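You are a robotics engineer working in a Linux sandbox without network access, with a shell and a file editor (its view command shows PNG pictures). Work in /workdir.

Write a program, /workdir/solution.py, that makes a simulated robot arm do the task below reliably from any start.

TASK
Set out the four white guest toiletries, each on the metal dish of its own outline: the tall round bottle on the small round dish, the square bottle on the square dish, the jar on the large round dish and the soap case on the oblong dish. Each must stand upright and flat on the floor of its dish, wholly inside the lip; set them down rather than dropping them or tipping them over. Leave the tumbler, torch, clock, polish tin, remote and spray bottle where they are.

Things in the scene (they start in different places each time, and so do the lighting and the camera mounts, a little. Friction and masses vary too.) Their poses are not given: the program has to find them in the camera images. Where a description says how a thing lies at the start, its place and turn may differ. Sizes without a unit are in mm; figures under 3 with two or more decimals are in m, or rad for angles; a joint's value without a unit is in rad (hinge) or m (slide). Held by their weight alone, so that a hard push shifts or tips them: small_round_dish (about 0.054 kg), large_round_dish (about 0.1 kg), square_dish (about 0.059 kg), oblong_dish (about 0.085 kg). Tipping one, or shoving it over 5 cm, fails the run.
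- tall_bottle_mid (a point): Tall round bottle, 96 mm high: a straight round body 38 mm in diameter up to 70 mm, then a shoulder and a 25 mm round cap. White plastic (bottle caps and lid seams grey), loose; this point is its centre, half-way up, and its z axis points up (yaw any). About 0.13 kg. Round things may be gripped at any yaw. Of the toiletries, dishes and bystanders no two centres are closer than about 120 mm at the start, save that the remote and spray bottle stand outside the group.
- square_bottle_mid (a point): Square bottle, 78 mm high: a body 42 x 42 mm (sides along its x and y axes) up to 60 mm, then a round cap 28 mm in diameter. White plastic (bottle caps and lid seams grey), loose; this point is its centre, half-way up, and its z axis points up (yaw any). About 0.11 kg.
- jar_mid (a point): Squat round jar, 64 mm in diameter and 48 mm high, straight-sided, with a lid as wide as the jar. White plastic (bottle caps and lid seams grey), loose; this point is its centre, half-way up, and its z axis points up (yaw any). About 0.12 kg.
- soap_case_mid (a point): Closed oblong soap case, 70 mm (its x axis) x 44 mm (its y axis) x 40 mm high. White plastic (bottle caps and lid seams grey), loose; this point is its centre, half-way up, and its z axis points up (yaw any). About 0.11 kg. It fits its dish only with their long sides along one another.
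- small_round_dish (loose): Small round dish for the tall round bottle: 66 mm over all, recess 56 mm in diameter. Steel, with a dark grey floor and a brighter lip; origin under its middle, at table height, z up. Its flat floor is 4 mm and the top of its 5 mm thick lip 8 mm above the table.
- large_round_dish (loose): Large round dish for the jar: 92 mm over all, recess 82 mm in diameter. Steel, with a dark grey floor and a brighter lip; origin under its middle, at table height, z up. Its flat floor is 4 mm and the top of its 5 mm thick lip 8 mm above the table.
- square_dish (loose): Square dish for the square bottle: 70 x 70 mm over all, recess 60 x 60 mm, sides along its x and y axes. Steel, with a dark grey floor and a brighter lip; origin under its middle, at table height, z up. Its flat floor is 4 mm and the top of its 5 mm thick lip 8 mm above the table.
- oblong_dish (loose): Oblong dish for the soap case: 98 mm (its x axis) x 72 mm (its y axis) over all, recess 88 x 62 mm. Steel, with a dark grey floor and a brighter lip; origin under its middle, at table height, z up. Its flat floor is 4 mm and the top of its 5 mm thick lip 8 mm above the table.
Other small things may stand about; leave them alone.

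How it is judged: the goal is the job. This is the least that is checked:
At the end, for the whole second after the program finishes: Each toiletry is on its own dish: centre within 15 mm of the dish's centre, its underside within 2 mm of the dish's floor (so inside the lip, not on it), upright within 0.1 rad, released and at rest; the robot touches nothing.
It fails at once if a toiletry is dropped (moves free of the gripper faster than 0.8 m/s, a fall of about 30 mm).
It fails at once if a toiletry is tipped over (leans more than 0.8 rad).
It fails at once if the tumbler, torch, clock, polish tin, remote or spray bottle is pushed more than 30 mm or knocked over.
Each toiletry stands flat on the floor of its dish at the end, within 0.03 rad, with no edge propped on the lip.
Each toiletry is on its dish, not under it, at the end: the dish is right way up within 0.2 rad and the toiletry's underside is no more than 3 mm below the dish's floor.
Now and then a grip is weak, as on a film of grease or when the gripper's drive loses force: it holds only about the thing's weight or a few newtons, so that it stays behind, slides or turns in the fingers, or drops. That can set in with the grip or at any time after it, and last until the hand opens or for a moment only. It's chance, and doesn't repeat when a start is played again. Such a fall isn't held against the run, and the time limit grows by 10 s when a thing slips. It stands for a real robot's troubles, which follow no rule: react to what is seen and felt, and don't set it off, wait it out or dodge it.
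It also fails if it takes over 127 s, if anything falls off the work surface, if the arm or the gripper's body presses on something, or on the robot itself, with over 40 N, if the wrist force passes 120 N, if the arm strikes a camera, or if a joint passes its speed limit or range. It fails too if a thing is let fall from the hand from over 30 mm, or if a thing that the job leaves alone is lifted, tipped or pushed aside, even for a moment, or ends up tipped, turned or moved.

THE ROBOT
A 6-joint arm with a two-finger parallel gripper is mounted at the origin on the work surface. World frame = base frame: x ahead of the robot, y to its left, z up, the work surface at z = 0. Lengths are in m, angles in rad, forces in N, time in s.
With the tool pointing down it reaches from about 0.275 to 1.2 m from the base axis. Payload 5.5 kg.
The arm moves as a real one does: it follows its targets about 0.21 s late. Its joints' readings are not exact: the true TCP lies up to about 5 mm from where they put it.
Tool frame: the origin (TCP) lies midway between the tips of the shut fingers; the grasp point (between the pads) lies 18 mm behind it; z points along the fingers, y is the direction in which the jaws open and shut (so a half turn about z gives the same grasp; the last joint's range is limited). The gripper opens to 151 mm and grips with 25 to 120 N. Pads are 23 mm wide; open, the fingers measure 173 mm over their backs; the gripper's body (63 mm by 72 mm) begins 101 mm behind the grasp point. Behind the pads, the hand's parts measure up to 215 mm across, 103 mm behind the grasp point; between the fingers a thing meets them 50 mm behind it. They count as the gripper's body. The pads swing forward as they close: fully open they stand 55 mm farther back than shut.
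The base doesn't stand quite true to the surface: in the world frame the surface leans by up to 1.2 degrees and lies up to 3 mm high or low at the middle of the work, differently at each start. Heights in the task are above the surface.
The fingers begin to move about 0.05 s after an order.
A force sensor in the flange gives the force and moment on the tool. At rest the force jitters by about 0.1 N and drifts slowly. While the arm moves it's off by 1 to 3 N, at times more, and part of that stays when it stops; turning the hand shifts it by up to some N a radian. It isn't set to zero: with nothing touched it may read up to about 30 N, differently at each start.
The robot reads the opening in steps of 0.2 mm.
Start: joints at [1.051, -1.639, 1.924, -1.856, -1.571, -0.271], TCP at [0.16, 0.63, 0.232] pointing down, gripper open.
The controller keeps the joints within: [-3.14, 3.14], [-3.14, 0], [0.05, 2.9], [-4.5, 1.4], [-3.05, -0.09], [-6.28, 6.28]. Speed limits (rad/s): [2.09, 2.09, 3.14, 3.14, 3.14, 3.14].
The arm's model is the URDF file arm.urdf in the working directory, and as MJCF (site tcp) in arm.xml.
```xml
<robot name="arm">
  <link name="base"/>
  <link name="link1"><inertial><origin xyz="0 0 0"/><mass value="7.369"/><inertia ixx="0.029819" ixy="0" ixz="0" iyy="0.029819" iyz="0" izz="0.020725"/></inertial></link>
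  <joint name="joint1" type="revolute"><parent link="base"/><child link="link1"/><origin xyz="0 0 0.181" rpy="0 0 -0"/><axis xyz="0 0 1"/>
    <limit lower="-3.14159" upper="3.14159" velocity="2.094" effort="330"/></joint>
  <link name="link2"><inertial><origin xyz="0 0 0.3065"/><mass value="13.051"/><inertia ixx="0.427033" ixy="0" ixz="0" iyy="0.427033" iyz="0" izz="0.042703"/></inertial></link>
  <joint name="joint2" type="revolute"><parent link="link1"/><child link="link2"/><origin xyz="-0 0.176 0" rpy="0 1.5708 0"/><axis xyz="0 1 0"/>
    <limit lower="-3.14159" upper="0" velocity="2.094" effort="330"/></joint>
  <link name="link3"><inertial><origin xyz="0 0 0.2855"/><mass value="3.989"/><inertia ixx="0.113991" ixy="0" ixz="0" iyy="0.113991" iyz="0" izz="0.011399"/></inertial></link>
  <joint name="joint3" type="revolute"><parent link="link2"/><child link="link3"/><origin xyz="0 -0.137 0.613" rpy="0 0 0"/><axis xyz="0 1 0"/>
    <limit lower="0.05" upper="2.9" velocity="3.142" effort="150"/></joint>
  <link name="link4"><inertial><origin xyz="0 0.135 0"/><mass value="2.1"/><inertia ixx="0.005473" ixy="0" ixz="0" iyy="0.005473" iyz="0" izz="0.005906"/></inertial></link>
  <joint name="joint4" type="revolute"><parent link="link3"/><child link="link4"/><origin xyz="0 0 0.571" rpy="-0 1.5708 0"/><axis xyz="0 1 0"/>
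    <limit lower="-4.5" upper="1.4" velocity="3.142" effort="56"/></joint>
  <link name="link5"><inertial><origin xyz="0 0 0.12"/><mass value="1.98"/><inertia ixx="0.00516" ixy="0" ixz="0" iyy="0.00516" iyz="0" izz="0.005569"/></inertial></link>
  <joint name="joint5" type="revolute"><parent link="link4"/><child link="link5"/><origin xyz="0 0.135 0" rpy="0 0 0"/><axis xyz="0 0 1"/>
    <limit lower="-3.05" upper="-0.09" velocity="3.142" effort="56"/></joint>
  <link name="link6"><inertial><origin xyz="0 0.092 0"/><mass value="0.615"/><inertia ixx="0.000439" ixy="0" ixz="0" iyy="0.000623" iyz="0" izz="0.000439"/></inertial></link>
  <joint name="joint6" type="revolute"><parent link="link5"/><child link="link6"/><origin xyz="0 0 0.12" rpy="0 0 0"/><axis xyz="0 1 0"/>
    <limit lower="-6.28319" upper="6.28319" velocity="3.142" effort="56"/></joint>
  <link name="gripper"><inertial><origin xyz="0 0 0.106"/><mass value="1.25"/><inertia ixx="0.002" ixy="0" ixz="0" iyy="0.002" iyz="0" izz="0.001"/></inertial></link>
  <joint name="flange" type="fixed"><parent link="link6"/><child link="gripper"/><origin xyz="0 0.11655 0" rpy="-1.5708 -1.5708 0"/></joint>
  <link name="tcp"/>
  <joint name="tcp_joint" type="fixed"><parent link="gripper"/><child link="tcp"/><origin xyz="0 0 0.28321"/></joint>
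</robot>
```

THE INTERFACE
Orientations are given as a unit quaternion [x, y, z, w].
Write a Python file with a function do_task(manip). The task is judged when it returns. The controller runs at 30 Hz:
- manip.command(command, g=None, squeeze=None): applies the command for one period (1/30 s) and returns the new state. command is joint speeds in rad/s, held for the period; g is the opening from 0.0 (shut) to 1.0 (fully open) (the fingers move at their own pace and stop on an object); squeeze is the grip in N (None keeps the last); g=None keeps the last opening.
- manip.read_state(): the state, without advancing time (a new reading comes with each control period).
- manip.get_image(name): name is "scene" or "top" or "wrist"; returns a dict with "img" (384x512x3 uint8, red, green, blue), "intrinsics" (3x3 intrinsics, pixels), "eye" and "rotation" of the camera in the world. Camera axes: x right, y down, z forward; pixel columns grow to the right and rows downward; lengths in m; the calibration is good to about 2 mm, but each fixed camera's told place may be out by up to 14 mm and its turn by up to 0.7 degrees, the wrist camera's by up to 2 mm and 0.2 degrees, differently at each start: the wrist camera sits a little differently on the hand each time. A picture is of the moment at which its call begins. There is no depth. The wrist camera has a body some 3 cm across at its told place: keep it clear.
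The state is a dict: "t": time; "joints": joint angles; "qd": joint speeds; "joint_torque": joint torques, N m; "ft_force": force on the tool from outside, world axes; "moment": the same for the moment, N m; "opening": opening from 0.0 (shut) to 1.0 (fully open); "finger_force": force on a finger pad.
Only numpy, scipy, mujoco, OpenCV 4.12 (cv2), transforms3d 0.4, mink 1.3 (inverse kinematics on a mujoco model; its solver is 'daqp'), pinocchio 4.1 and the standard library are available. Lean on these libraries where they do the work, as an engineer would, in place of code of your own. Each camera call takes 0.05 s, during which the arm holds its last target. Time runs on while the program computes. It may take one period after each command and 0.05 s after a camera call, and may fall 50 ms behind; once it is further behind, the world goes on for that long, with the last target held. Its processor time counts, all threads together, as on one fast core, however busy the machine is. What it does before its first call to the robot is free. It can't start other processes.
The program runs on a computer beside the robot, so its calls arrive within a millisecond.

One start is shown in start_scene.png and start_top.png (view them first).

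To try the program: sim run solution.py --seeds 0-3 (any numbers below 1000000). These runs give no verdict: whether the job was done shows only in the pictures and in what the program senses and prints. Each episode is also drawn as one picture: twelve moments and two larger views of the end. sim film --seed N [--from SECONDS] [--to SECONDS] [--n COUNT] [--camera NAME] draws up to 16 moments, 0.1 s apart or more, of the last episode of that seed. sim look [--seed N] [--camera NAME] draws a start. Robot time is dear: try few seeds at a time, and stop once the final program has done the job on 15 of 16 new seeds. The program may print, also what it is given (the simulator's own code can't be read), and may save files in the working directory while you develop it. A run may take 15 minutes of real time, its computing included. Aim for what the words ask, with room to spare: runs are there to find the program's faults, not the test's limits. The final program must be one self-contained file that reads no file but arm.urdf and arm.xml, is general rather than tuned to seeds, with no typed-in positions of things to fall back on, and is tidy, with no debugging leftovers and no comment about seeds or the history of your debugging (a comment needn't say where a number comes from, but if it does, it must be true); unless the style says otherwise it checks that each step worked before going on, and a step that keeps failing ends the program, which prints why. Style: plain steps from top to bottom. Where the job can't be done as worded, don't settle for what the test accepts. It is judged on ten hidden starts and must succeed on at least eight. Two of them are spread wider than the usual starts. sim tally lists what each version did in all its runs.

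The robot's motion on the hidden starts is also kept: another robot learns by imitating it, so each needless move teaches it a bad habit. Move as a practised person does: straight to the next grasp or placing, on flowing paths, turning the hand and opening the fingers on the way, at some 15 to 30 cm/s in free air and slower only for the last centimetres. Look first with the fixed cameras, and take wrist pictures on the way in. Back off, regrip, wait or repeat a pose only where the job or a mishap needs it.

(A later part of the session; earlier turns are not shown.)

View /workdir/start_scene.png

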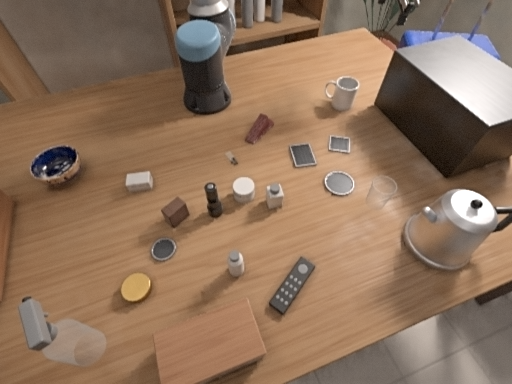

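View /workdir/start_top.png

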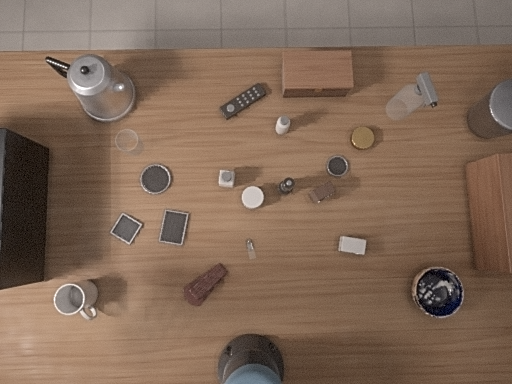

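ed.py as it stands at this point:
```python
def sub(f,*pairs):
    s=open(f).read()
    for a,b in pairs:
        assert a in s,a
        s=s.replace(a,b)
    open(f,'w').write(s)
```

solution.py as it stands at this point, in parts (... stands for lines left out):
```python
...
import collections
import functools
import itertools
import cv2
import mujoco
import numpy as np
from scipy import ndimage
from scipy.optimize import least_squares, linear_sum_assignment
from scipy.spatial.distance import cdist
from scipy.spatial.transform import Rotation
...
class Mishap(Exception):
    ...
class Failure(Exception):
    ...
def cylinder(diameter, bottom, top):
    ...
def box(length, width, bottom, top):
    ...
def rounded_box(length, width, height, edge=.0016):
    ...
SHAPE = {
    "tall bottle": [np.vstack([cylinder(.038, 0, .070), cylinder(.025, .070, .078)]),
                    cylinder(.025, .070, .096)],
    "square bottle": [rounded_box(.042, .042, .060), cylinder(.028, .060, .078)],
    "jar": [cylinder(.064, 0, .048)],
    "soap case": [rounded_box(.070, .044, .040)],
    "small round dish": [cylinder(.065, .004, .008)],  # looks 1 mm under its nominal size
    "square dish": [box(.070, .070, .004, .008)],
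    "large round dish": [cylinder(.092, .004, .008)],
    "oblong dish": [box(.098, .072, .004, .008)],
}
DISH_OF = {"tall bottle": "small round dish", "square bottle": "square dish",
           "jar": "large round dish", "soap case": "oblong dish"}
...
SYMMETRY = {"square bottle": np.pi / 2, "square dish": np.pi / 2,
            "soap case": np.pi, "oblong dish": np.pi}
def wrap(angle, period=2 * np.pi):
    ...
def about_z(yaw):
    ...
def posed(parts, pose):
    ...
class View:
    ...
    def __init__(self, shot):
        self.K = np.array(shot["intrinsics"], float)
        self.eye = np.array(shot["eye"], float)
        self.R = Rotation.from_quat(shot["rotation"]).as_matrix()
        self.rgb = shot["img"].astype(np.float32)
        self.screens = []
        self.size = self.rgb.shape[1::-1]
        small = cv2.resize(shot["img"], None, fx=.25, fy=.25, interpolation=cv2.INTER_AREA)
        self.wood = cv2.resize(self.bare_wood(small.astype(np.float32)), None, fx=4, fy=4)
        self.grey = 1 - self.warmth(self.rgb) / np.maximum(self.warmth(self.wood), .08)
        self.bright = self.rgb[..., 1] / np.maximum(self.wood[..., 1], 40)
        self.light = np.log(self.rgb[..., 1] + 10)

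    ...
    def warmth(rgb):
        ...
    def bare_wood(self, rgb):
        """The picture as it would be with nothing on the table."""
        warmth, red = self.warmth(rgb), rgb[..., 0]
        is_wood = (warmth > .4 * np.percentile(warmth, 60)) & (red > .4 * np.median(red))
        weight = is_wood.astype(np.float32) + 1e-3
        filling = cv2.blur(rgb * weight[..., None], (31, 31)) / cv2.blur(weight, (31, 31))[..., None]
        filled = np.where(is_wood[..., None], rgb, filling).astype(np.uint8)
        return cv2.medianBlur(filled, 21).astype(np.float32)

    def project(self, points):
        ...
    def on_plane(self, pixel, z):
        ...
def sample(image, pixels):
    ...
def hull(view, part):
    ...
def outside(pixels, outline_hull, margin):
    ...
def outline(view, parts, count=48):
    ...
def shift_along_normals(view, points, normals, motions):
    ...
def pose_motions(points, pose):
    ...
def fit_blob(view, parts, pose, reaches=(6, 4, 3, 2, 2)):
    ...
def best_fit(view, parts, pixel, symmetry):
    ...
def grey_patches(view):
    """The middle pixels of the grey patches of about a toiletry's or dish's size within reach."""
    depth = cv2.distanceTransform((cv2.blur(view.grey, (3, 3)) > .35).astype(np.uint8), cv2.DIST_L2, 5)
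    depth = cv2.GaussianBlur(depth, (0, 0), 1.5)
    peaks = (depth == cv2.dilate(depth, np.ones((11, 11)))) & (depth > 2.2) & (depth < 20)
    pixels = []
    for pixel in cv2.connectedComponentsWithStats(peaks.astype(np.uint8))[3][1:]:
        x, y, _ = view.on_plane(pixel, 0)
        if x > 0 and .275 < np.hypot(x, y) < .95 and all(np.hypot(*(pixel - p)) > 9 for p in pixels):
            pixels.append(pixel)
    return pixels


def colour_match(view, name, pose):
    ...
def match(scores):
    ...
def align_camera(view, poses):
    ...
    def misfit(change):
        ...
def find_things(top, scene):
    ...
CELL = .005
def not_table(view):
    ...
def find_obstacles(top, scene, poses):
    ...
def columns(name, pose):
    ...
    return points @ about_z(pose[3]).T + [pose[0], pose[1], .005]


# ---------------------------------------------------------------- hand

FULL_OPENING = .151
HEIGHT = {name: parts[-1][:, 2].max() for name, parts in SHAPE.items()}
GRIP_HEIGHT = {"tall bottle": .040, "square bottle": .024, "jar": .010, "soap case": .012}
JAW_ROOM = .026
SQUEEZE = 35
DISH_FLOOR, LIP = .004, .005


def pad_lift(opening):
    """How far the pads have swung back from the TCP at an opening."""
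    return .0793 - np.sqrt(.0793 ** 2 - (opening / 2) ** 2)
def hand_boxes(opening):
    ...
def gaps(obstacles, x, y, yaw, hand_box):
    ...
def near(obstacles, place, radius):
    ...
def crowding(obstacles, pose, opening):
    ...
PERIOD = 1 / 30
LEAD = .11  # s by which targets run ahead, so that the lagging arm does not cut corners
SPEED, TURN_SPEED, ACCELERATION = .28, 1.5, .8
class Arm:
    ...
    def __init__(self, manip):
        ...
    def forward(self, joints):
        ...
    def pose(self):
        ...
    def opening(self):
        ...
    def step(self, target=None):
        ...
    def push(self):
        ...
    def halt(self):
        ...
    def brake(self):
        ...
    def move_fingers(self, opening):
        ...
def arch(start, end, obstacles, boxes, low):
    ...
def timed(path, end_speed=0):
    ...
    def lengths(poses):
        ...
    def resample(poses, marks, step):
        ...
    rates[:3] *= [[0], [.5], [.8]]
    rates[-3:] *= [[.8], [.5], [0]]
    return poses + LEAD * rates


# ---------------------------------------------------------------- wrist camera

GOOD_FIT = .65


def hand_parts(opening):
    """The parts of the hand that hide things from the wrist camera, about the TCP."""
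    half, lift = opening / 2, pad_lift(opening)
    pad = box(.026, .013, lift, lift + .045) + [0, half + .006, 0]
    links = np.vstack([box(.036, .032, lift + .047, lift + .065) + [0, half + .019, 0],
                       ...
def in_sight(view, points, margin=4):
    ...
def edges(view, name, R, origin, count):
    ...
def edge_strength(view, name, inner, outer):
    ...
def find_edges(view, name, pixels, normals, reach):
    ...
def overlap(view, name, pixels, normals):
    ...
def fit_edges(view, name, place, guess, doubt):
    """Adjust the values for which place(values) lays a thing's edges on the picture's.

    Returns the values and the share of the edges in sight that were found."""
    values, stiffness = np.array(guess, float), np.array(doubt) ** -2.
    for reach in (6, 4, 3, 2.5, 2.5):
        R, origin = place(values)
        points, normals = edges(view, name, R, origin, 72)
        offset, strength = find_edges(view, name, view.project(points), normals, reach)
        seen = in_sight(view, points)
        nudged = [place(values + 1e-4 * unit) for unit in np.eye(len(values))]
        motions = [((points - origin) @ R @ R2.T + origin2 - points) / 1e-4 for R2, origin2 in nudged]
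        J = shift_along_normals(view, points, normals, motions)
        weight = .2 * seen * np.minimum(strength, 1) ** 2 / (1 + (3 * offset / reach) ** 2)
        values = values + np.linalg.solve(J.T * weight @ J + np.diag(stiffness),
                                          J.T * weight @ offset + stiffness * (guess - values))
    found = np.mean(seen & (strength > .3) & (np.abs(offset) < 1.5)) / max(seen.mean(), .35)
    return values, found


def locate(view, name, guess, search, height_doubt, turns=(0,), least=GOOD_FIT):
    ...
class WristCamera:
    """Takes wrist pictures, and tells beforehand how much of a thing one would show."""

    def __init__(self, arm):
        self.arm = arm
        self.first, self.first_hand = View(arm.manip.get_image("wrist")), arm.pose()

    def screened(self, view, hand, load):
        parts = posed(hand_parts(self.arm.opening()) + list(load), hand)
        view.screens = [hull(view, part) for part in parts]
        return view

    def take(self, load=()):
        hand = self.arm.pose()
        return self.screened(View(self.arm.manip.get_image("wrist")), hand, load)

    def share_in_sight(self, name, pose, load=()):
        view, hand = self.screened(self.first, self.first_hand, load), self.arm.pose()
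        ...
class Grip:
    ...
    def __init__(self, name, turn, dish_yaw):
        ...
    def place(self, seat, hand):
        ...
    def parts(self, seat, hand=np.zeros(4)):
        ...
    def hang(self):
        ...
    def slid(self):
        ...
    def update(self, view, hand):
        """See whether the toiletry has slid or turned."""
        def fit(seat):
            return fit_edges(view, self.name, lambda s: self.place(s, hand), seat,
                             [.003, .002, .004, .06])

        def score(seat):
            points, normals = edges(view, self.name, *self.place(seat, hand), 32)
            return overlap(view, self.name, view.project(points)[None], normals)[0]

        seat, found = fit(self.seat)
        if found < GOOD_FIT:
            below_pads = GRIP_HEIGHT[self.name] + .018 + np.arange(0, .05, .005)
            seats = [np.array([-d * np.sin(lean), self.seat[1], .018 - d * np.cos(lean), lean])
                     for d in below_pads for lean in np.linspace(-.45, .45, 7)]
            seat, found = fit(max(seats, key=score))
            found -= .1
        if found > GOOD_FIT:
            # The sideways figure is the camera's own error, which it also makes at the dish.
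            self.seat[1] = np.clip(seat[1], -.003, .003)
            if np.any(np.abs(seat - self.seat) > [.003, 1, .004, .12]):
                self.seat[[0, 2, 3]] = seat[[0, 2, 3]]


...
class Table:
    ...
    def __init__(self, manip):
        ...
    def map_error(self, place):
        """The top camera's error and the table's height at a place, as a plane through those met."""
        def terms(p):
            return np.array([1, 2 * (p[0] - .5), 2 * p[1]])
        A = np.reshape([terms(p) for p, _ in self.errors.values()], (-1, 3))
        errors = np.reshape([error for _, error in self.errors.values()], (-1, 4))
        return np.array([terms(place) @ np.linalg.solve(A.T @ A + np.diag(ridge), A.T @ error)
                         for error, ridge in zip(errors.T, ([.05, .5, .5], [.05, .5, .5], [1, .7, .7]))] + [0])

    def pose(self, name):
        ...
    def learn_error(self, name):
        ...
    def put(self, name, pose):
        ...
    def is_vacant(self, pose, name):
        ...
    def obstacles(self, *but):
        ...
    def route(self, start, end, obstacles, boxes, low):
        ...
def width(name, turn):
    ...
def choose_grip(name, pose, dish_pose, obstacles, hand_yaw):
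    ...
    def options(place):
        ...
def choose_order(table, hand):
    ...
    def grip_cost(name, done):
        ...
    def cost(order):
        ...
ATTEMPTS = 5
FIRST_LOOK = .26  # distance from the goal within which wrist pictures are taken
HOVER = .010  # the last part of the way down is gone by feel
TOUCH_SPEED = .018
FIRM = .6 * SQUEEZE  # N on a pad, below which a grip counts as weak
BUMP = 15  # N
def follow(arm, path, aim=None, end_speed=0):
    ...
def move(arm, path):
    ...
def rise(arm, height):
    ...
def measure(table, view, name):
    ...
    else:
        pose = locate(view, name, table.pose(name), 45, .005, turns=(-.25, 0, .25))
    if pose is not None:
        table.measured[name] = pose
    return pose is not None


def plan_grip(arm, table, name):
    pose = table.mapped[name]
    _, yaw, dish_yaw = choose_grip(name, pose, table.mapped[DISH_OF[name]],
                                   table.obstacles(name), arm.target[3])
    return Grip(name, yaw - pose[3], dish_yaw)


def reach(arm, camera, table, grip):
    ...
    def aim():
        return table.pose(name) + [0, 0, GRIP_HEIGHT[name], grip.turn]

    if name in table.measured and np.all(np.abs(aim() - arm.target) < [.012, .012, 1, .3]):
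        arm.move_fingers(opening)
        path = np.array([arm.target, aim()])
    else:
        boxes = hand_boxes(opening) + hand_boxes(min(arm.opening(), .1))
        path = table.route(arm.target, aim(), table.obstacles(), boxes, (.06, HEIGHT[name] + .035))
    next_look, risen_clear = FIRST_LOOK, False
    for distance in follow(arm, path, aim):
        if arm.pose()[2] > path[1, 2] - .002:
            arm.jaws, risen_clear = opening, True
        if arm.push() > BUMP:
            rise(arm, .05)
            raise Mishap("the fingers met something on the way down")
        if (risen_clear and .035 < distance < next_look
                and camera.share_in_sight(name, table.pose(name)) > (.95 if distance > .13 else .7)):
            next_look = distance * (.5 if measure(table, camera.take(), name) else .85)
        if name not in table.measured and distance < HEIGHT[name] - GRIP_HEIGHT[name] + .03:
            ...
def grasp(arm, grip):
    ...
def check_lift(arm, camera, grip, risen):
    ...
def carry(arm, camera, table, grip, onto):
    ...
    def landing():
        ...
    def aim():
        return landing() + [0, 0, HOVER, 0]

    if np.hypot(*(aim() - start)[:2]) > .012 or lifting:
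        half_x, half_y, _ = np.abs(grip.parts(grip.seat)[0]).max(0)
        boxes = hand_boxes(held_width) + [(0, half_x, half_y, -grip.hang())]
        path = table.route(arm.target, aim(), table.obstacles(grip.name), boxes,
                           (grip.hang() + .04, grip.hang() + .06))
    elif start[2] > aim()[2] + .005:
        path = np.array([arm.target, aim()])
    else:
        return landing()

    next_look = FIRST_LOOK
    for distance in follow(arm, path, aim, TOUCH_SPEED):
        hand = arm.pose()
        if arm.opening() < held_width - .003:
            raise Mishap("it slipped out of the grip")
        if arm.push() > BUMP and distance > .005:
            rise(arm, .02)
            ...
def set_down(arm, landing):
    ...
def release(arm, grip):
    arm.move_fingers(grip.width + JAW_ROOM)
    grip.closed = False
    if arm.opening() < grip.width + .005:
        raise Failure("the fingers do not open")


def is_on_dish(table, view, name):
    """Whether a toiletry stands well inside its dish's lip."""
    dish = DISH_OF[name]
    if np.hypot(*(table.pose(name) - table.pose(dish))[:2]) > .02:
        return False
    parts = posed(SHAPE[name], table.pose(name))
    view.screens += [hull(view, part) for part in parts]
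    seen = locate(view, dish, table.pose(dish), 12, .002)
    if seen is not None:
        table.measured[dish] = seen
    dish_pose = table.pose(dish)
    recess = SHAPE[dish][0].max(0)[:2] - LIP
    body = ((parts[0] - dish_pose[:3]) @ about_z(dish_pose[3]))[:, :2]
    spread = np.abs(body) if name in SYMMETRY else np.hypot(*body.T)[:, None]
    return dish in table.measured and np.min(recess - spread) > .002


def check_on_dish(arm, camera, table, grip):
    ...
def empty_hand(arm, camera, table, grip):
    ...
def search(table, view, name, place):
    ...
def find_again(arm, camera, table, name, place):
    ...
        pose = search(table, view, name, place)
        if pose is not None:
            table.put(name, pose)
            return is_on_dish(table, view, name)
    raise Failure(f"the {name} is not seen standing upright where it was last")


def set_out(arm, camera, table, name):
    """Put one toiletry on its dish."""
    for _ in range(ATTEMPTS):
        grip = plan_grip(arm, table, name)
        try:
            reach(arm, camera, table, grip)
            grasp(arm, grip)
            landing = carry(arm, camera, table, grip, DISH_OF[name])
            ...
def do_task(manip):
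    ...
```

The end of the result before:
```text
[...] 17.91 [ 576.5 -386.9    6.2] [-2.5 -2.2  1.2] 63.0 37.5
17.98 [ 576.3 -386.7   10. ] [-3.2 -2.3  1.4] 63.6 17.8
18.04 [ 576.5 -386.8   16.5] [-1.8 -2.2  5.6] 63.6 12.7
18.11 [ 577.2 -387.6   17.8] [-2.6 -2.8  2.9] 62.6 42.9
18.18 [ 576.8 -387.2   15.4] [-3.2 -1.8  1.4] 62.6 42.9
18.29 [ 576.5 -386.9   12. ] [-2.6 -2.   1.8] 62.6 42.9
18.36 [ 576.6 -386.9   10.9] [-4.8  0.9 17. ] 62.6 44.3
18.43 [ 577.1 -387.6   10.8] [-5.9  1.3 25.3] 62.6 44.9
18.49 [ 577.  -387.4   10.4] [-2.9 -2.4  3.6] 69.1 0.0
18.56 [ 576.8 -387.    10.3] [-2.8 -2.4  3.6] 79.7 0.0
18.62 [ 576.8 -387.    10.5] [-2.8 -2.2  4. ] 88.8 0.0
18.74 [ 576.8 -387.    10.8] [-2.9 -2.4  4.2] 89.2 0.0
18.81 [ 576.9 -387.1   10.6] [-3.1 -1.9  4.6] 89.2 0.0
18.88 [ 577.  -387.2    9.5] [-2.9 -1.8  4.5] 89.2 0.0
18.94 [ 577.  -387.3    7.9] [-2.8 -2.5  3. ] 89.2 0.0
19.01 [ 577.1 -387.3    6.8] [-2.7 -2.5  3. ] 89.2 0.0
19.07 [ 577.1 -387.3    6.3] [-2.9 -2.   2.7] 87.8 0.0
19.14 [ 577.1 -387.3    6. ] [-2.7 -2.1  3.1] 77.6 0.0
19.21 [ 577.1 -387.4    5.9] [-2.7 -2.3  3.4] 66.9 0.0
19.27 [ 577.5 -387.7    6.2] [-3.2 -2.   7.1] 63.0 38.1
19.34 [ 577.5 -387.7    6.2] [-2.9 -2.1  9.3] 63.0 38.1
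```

```bash
cd /workdir; python - <<'E'
from ed import sub
sub('main.py',
('''        filling = cv2.blur(rgb * weight[..., None], (31, 31)) / cv2.blur(weight, (31, 31))[..., None]
''','''        filling = cv2.blur(rgb * weight[..., None], (31, 31))
        filling /= cv2.blur(weight, (31, 31))[..., None]
'''),
('''    depth = cv2.distanceTransform((cv2.blur(view.grey, (3, 3)) > .35).astype(np.uint8), cv2.DIST_L2, 5)
    depth = cv2.GaussianBlur(depth, (0, 0), 1.5)
''','''    mask = (cv2.blur(view.grey, (3, 3)) > .35).astype(np.uint8)
    depth = cv2.GaussianBlur(cv2.distanceTransform(mask, cv2.DIST_L2, 5), (0, 0), 1.5)
'''),
('''        if x > 0 and .275 < np.hypot(x, y) < .95 and all''','''        in_reach = x > 0 and .275 < np.hypot(x, y) < .95
        if in_reach and all'''),
('''        motions = [((points - origin) @ R @ R2.T''','''        local = (points - origin) @ R
        motions = [(local @ R2.T'''),
('''at a place, as a plane through those met."""''','''at a place, fitted to those met."""'''),
('''        return np.array([terms(place) @ np.linalg.solve(A.T @ A + np.diag(ridge), A.T @ error)
                         for error, ridge in zip(errors.T, ([.05, .5, .5], [.05, .5, .5], [1, .7, .7]))] + [0])
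''','''        ridges = [.05, .5, .5], [.05, .5, .5], [1, .7, .7]
        planes = [np.linalg.solve(A.T @ A + np.diag(ridge), A.T @ error)
                  for error, ridge in zip(errors.T, ridges)]
        return np.append(planes @ terms(place), 0)
'''),
('''        if (risen_clear and .035 < distance < next_look
                and camera.share_in_sight(name, table.pose(name)) > (.95 if distance > .13 else .7)):
            print('   %.2f d=%.3f' % (arm.state['t'], distance))  #DBG
            next_look''','''        if risen_clear and .035 < distance < next_look:
            if camera.share_in_sight(name, table.pose(name)) > (.95 if distance > .13 else .7):
                print('   %.2f d=%.3f' % (arm.state['t'], distance))  #DBG
                next_look'''),
('''        if arm.push() > BUMP and distance > .005:
''','''        if arm.push() > BUMP:
            if distance < .005:
                break
'''),
('def take(self, load=()):','def take(self):'),('"wrist")), hand, load)','"wrist")), hand)'),('def screened(self, view, hand, load):\n','def screened(self, view, hand, load=()):\n        """Mark what the hand and its load hide in a picture."""\n'),
('GOOD_FIT = .65\n','GOOD_FIT = .6  # the share of a thing\'s edges that must be found\n'),('found -= .1\n','found -= .15  # a new seat needs stronger proof than the old one\n'),
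('''        if found < GOOD_FIT:
            below''','''        if found < GOOD_FIT + .05:
            below'''),('least=.72','least=.68'),
('''def is_on_dish(table, view, name):
    """Whether a toiletry stands well inside its dish's lip."""''','''def lip_gap(table, name):
    """The least gap between a toiletry and the inside of its dish's lip."""
    dish_pose = table.pose(DISH_OF[name])
    recess = SHAPE[DISH_OF[name]][0].max(0)[:2] - LIP
    body = (posed(SHAPE[name], table.pose(name))[0] - dish_pose[:3]) @ about_z(dish_pose[3])[:, :2]
    return np.min(recess - (np.abs(body) if name in SYMMETRY else np.hypot(*body.T)[:, None]))


def is_on_dish(table, view, name):
    """Whether a toiletry stands well inside the lip of its dish, which is measured afresh."""'''),
('''    parts = posed(SHAPE[name], table.pose(name))
    view.screens += [hull(view, part) for part in parts]''','''    view.screens += [hull(view, part) for part in posed(SHAPE[name], table.pose(name))]'''),
('''    dish_pose = table.pose(dish)
    recess = SHAPE[dish][0].max(0)[:2] - LIP
    body = ((parts[0] - dish_pose[:3]) @ about_z(dish_pose[3]))[:, :2]
    spread = np.abs(body) if name in SYMMETRY else np.hypot(*body.T)[:, None]
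    print('   gap %.1f' % (1e3 * np.min(recess - spread)))  #DBG
    return dish in table.measured and np.min(recess - spread) > .002''','''    return dish in table.measured and lip_gap(table, name) > .002'''),
('''table, name)
        rise(arm, .09)''','''table, name)
            print(f"{name}: on its dish, {1000 * lip_gap(table, name):.0f} mm clear of the lip")
        rise(arm, .09)'''),
('GRIP_HEIGHT = {','# The height of the TCP above a gripped toiletry\'s underside.\nGRIP_HEIGHT = {'),('JAW_ROOM = .026','JAW_ROOM = .026  # how much wider than a toiletry the fingers open'),('SQUEEZE = 35','SQUEEZE = 35  # N'),
('''        self.grey = 1''','''        # 0 on wood, about 1 on anything colourless.
        self.grey = 1'''))
E
grep -v '#DBG' main.py > solution.py; awk 'length>100' solution.py; grep -nE "dbg|seed|print" solution.py; sim run solution.py --seeds 2000-2007
```

```text
294:            footprint = ndimage.binary_dilation(footing, iterations=2)
295:        footing = ndimage.binary_dilation(footing) & footprint
990:            print(f"{name}: {mishap}")
1035:            print(f"{name}: {mishap}")
1049:            print(f"{name}: on its dish, {1000 * lip_gap(table, name):.0f} mm clear of the lip")
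1051:        print("All four toiletries are on their dishes.")
1053:        print(f"Stopped: {failure}.")
seed 2000: ran (30.2 s, 0.57 s of it while the program computed)
  peaks (forces smoothed over 0.04 s; joint_speed as a share of its limit): {'wrist_N': 27.26, 'joint_speed': 0.38}
  printed:
    tall bottle: on its dish, 7 mm clear of the lip
    soap case: on its dish, 8 mm clear of the lip
    jar: on its dish, 8 mm clear of the lip
    square bottle: on its dish, 7 mm clear of the lip
    All four toiletries are on their dishes.
seed 2001: ran (30.99 s, 0.44 s of it while the program computed)
  peaks (forces smoothed over 0.04 s; joint_speed as a share of its limit): {'wrist_N': 23.14, 'joint_speed': 0.42}
  printed:
    soap case: on its dish, 7 mm clear of the lip
    jar: on its dish, 7 mm clear of the lip
    tall bottle: on its dish, 7 mm clear of the lip
    square bottle: the grip went weak as the hand rose
    square bottle: on its dish, 8 mm clear of the lip
    All four toiletries are on their dishes.
seed 2002: ran (29.37 s, 0.58 s of it while the program computed)
  peaks (forces smoothed over 0.04 s; joint_speed as a share of its limit): {'wrist_N': 28.97, 'joint_speed': 0.48}
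  printed:
    jar: on its dish, 7 mm clear of the lip
    square bottle: on its dish, 8 mm clear of the lip
    soap case: on its dish, 8 mm clear of the lip
    tall bottle: on its dish, 7 mm clear of the lip
    All four toiletries are on their dishes.
seed 2003: ran (31.32 s, 0.87 s of it while the program computed)
  peaks (forces smoothed over 0.04 s; joint_speed as a share of its limit): {'wrist_N': 24.22, 'joint_speed': 0.39}
  printed:
    jar: on its dish, 8 mm clear of the lip
    soap case: on its dish, 8 mm clear of the lip
    square bottle: on its dish, 8 mm clear of the lip
    tall bottle: on its dish, 7 mm clear of the lip
    All four toiletries are on their dishes.
seed 2004: ran (28.47 s, 0.71 s of it while the program computed)
  peaks (forces smoothed over 0.04 s; joint_speed as a share of its limit): {'wrist_N': 27.17, 'joint_speed': 0.38}
  printed:
    jar: on its dish, 8 mm clear of the lip
    tall bottle: on its dish, 8 mm clear of the lip
    square bottle: on its dish, 8 mm clear of the lip
    soap case: on its dish, 7 mm clear of the lip
    All four toiletries are on their dishes.
seed 2005: ran (28.82 s, 0.54 s of it while the program computed)
  peaks (forces smoothed over 0.04 s; joint_speed as a share of its limit): {'wrist_N': 25.54, 'joint_speed': 0.4}
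  printed:
    tall bottle: on its dish, 6 mm clear of the lip
    square bottle: on its dish, 8 mm clear of the lip
    jar: on its dish, 8 mm clear of the lip
    soap case: on its dish, 8 mm clear of the lip
    All four toiletries are on their dishes.
seed 2006: ran (33.13 s, 0.8 s of it while the program computed)
  peaks (forces smoothed over 0.04 s; joint_speed as a share of its limit): {'wrist_N': 28.87, 'joint_speed': 0.35}
  printed:
    square bottle: on its dish, 7 mm clear of the lip
    jar: on its dish, 8 mm clear of the lip
    tall bottle: on its dish, 8 mm clear of the lip
    soap case: on its dish, 7 mm clear of the lip
    All four toiletries are on their dishes.
seed 2007: ran (30.07 s, 0.56 s of it while the program computed)
  peaks (forces smoothed over 0.04 s; joint_speed as a share of its limit): {'wrist_N': 23.85, 'joint_speed': 0.44}
  printed:
    soap case: on its dish, 8 mm clear of the lip
    jar: on its dish, 8 mm clear of the lip
    tall bottle: on its dish, 7 mm clear of the lip
    square bottle: on its dish, 9 mm clear of the lip
    All four toiletries are on their dishes.
seed 2000 drawn, picture: /workdir/pics/film_84_2000.png
seed 2001 drawn, picture: /workdir/pics/film_84_2001.png
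seed 2002 drawn, picture: /workdir/pics/film_84_2002.png
seed 2003 drawn, picture: /workdir/pics/film_84_2003.png
seed 2004 drawn, picture: /workdir/pics/film_84_2004.png
seed 2005 drawn, picture: /workdir/pics/film_84_2005.png
seed 2006 drawn, picture: /workdir/pics/film_84_2006.png
seed 2007 drawn, picture: /workdir/pics/film_84_2007.png
8 run
```

```bash
cd /workdir; sim run solution.py --seeds 2008-2015 | grep -vE "printed:|drawn" | sed 's/peaks (.*limit)//'; sim tally | tail -4; python - <<'E'
import cv2,glob,numpy as np
ims=[cv2.imread(glob.glob(f'pics/film_*_{s}.png')[-1])[675:] for s in range(2000,2016)]
ims=[cv2.resize(np.hstack([i[40:340,170:470],i[40:340,640:1160]]),None,fx=1.15,fy=1.15) for i in ims]
for k in (0,1): cv2.imwrite(f'pics/end{k}.png',np.vstack([np.hstack(ims[8*k+i:8*k+i+2]) for i in range(0,8,2)]))
E
```

View /workdir/pics/end0.png

View /workdir/pics/end1.png

```text
seed 2008: ran (31.38 s, 0.47 s of it while the program computed)
  : {'wrist_N': 23.24, 'joint_speed': 0.44}
    square bottle: on its dish, 7 mm clear of the lip
    tall bottle: on its dish, 8 mm clear of the lip
    jar: on its dish, 8 mm clear of the lip
    soap case: on its dish, 9 mm clear of the lip
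    All four toiletries are on their dishes.
seed 2009: ran (33.0 s, 0.6 s of it while the program computed)
  : {'wrist_N': 31.23, 'joint_speed': 0.39}
    jar: the grip went weak as the hand rose
    jar: on its dish, 8 mm clear of the lip
    tall bottle: on its dish, 8 mm clear of the lip
    soap case: on its dish, 8 mm clear of the lip
    square bottle: on its dish, 8 mm clear of the lip
    All four toiletries are on their dishes.
seed 2010: ran (29.97 s, 0.53 s of it while the program computed)
  : {'wrist_N': 27.5, 'joint_speed': 0.5}
    square bottle: on its dish, 7 mm clear of the lip
    tall bottle: on its dish, 8 mm clear of the lip
    soap case: on its dish, 8 mm clear of the lip
    jar: on its dish, 8 mm clear of the lip
    All four toiletries are on their dishes.
seed 2011: ran (27.85 s, 0.57 s of it while the program computed)
  : {'wrist_N': 27.2, 'joint_speed': 0.45}
    tall bottle: on its dish, 8 mm clear of the lip
    square bottle: on its dish, 8 mm clear of the lip
    jar: on its dish, 8 mm clear of the lip
    soap case: on its dish, 8 mm clear of the lip
    All four toiletries are on their dishes.
seed 2012: ran (29.87 s, 0.52 s of it while the program computed)
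  : {'wrist_N': 21.67, 'joint_speed': 0.36}
    jar: on its dish, 8 mm clear of the lip
    soap case: on its dish, 8 mm clear of the lip
    tall bottle: on its dish, 8 mm clear of the lip
    square bottle: on its dish, 8 mm clear of the lip
    All four toiletries are on their dishes.
seed 2013: ran (30.1 s, 0.58 s of it while the program computed)
  : {'wrist_N': 22.16, 'joint_speed': 0.4}
    square bottle: on its dish, 8 mm clear of the lip
    jar: on its dish, 8 mm clear of the lip
    soap case: on its dish, 8 mm clear of the lip
    tall bottle: on its dish, 7 mm clear of the lip
    All four toiletries are on their dishes.
seed 2014: ran (30.06 s, 0.53 s of it while the program computed)
  : {'wrist_N': 27.89, 'joint_speed': 0.47}
    square bottle: the grip went weak as the hand rose
    square bottle: on its dish, 8 mm clear of the lip
    tall bottle: on its dish, 8 mm clear of the lip
    soap case: on its dish, 9 mm clear of the lip
    jar: on its dish, 8 mm clear of the lip
    All four toiletries are on their dishes.
seed 2015: ran (30.2 s, 0.52 s of it while the program computed)
  : {'wrist_N': 32.33, 'joint_speed': 0.31}
    square bottle: on its dish, 8 mm clear of the lip
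    tall bottle: on its dish, 8 mm clear of the lip
    jar: on its dish, 8 mm clear of the lip
    soap case: on its dish, 9 mm clear of the lip
    All four toiletries are on their dishes.
8 run
version 8, dev.py: 8 runs, on seeds 10-17; peak wrist force 48 N, highest fall 2 mm, largest shift of a thing to be left alone 0 mm
version 9, grab.py: 36 runs, on seeds 100-135; peak wrist force 0 N, highest fall 0 mm, largest shift of a thing to be left alone 0 mm
version 10, dev.py: 4 runs, on seeds 104,109,127,132; peak wrist force 32 N, highest fall 0 mm, largest shift of a thing to be left alone 0 mm
version 11, solution.py as it stands: 16 runs, on seeds 2000-2015; peak wrist force 32 N, highest fall 0 mm, largest shift of a thing to be left alone 0 mm
```

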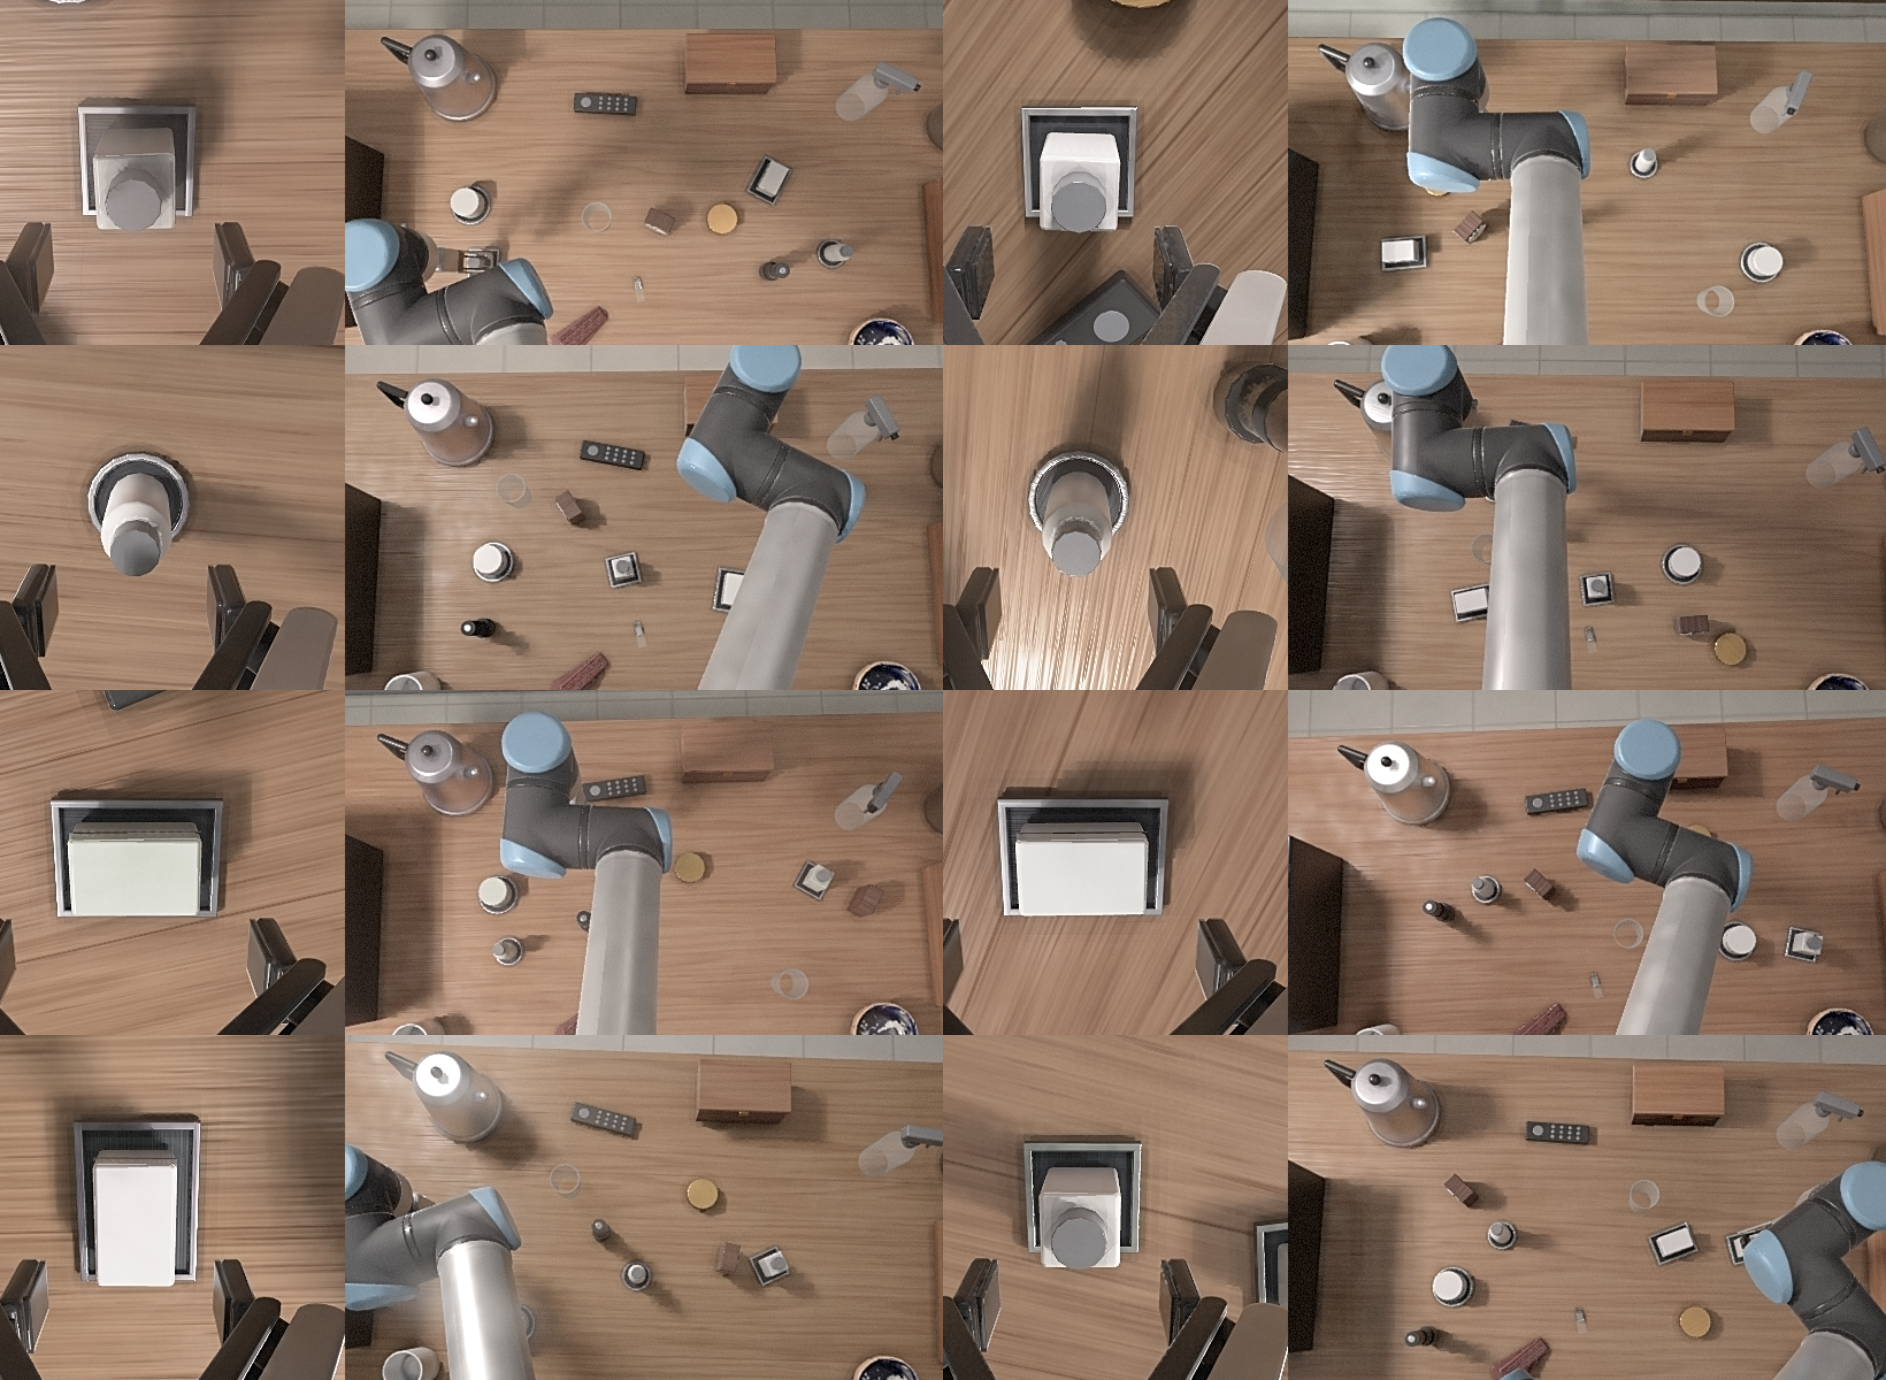

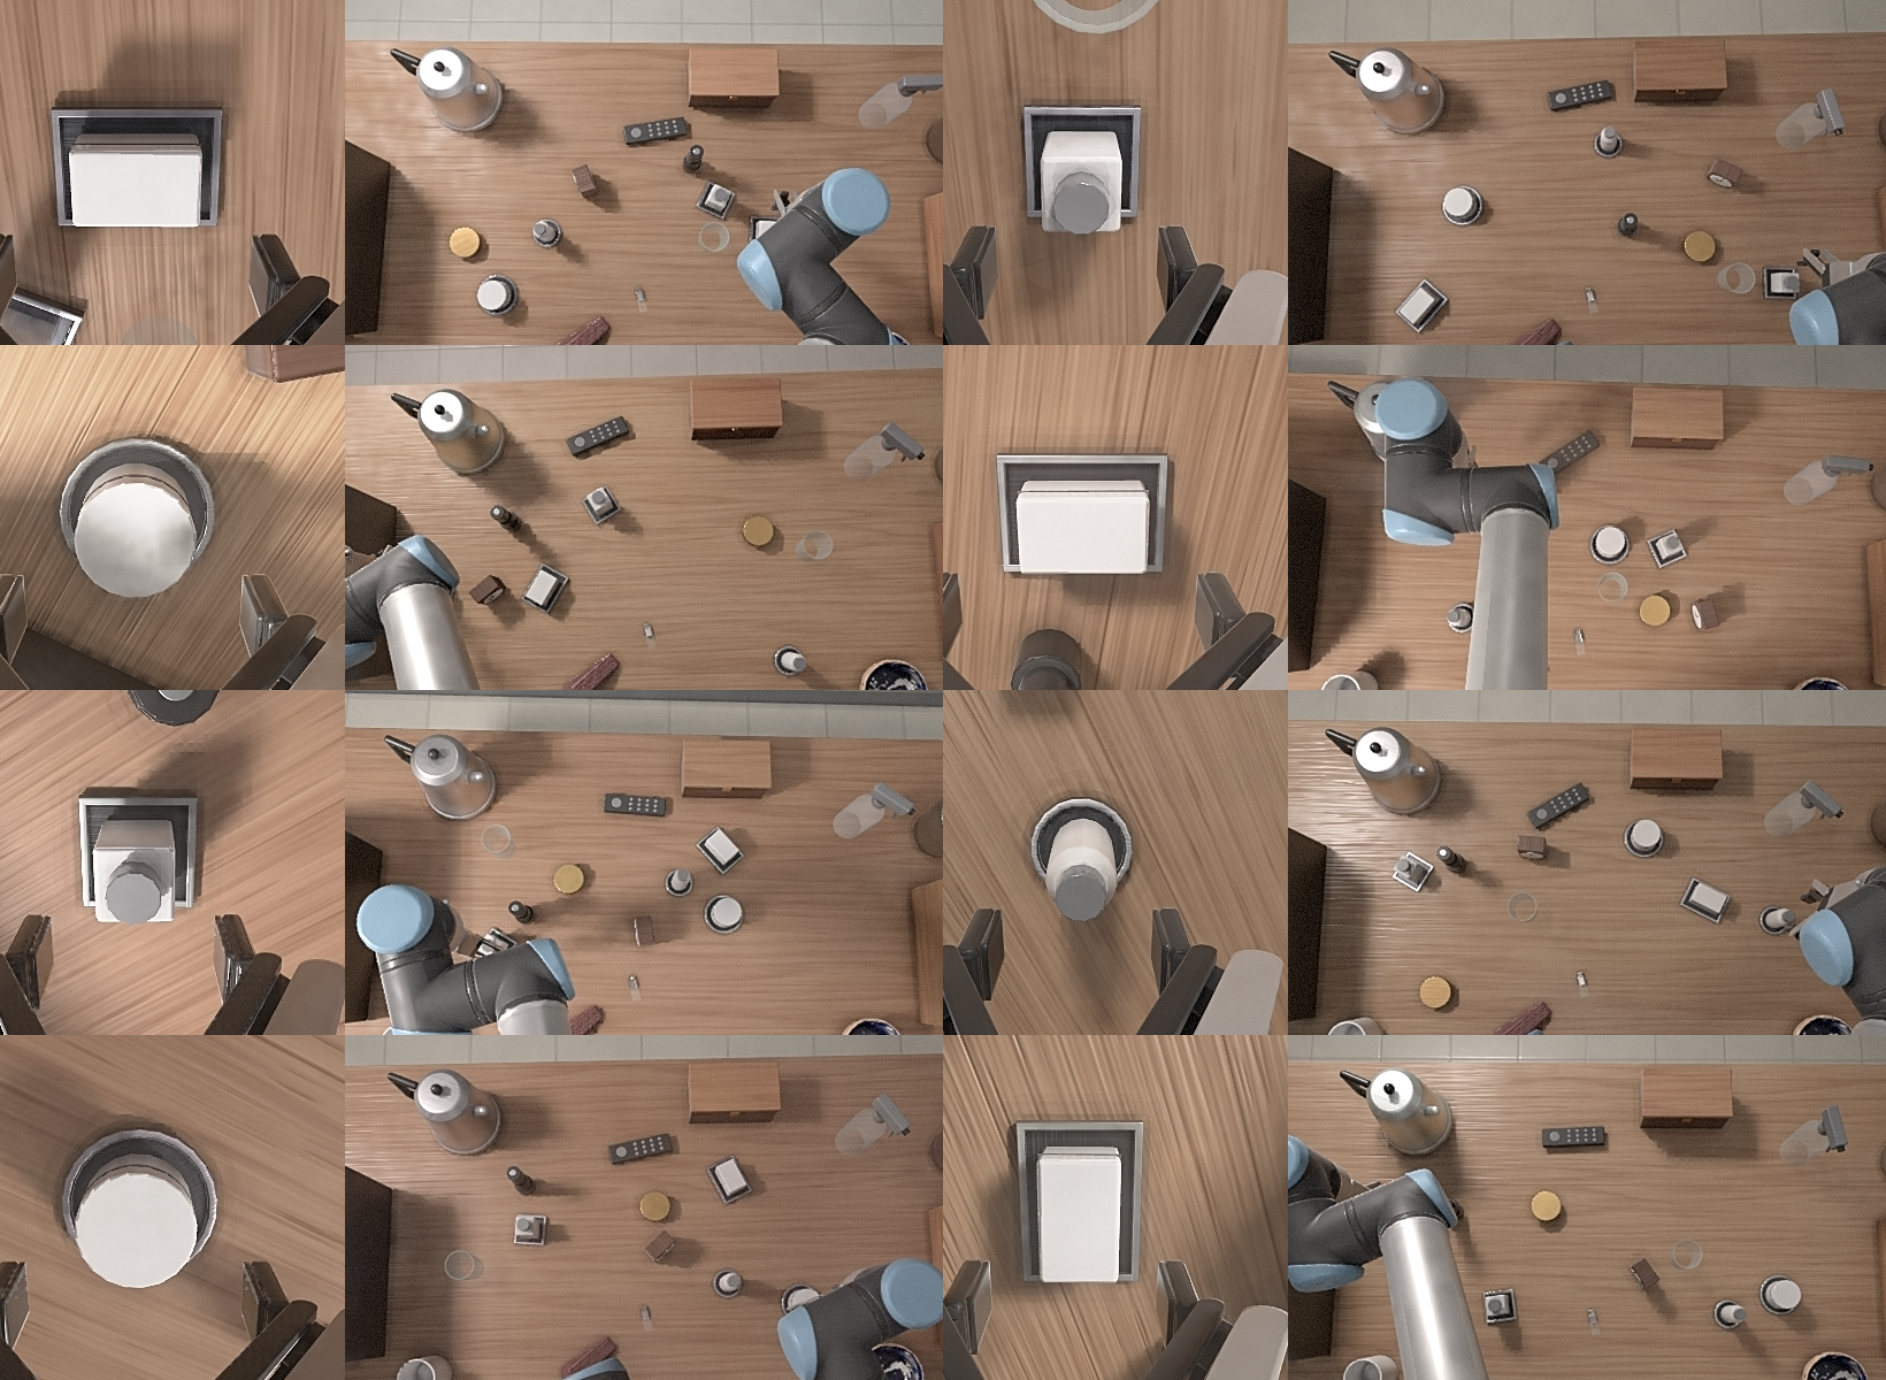

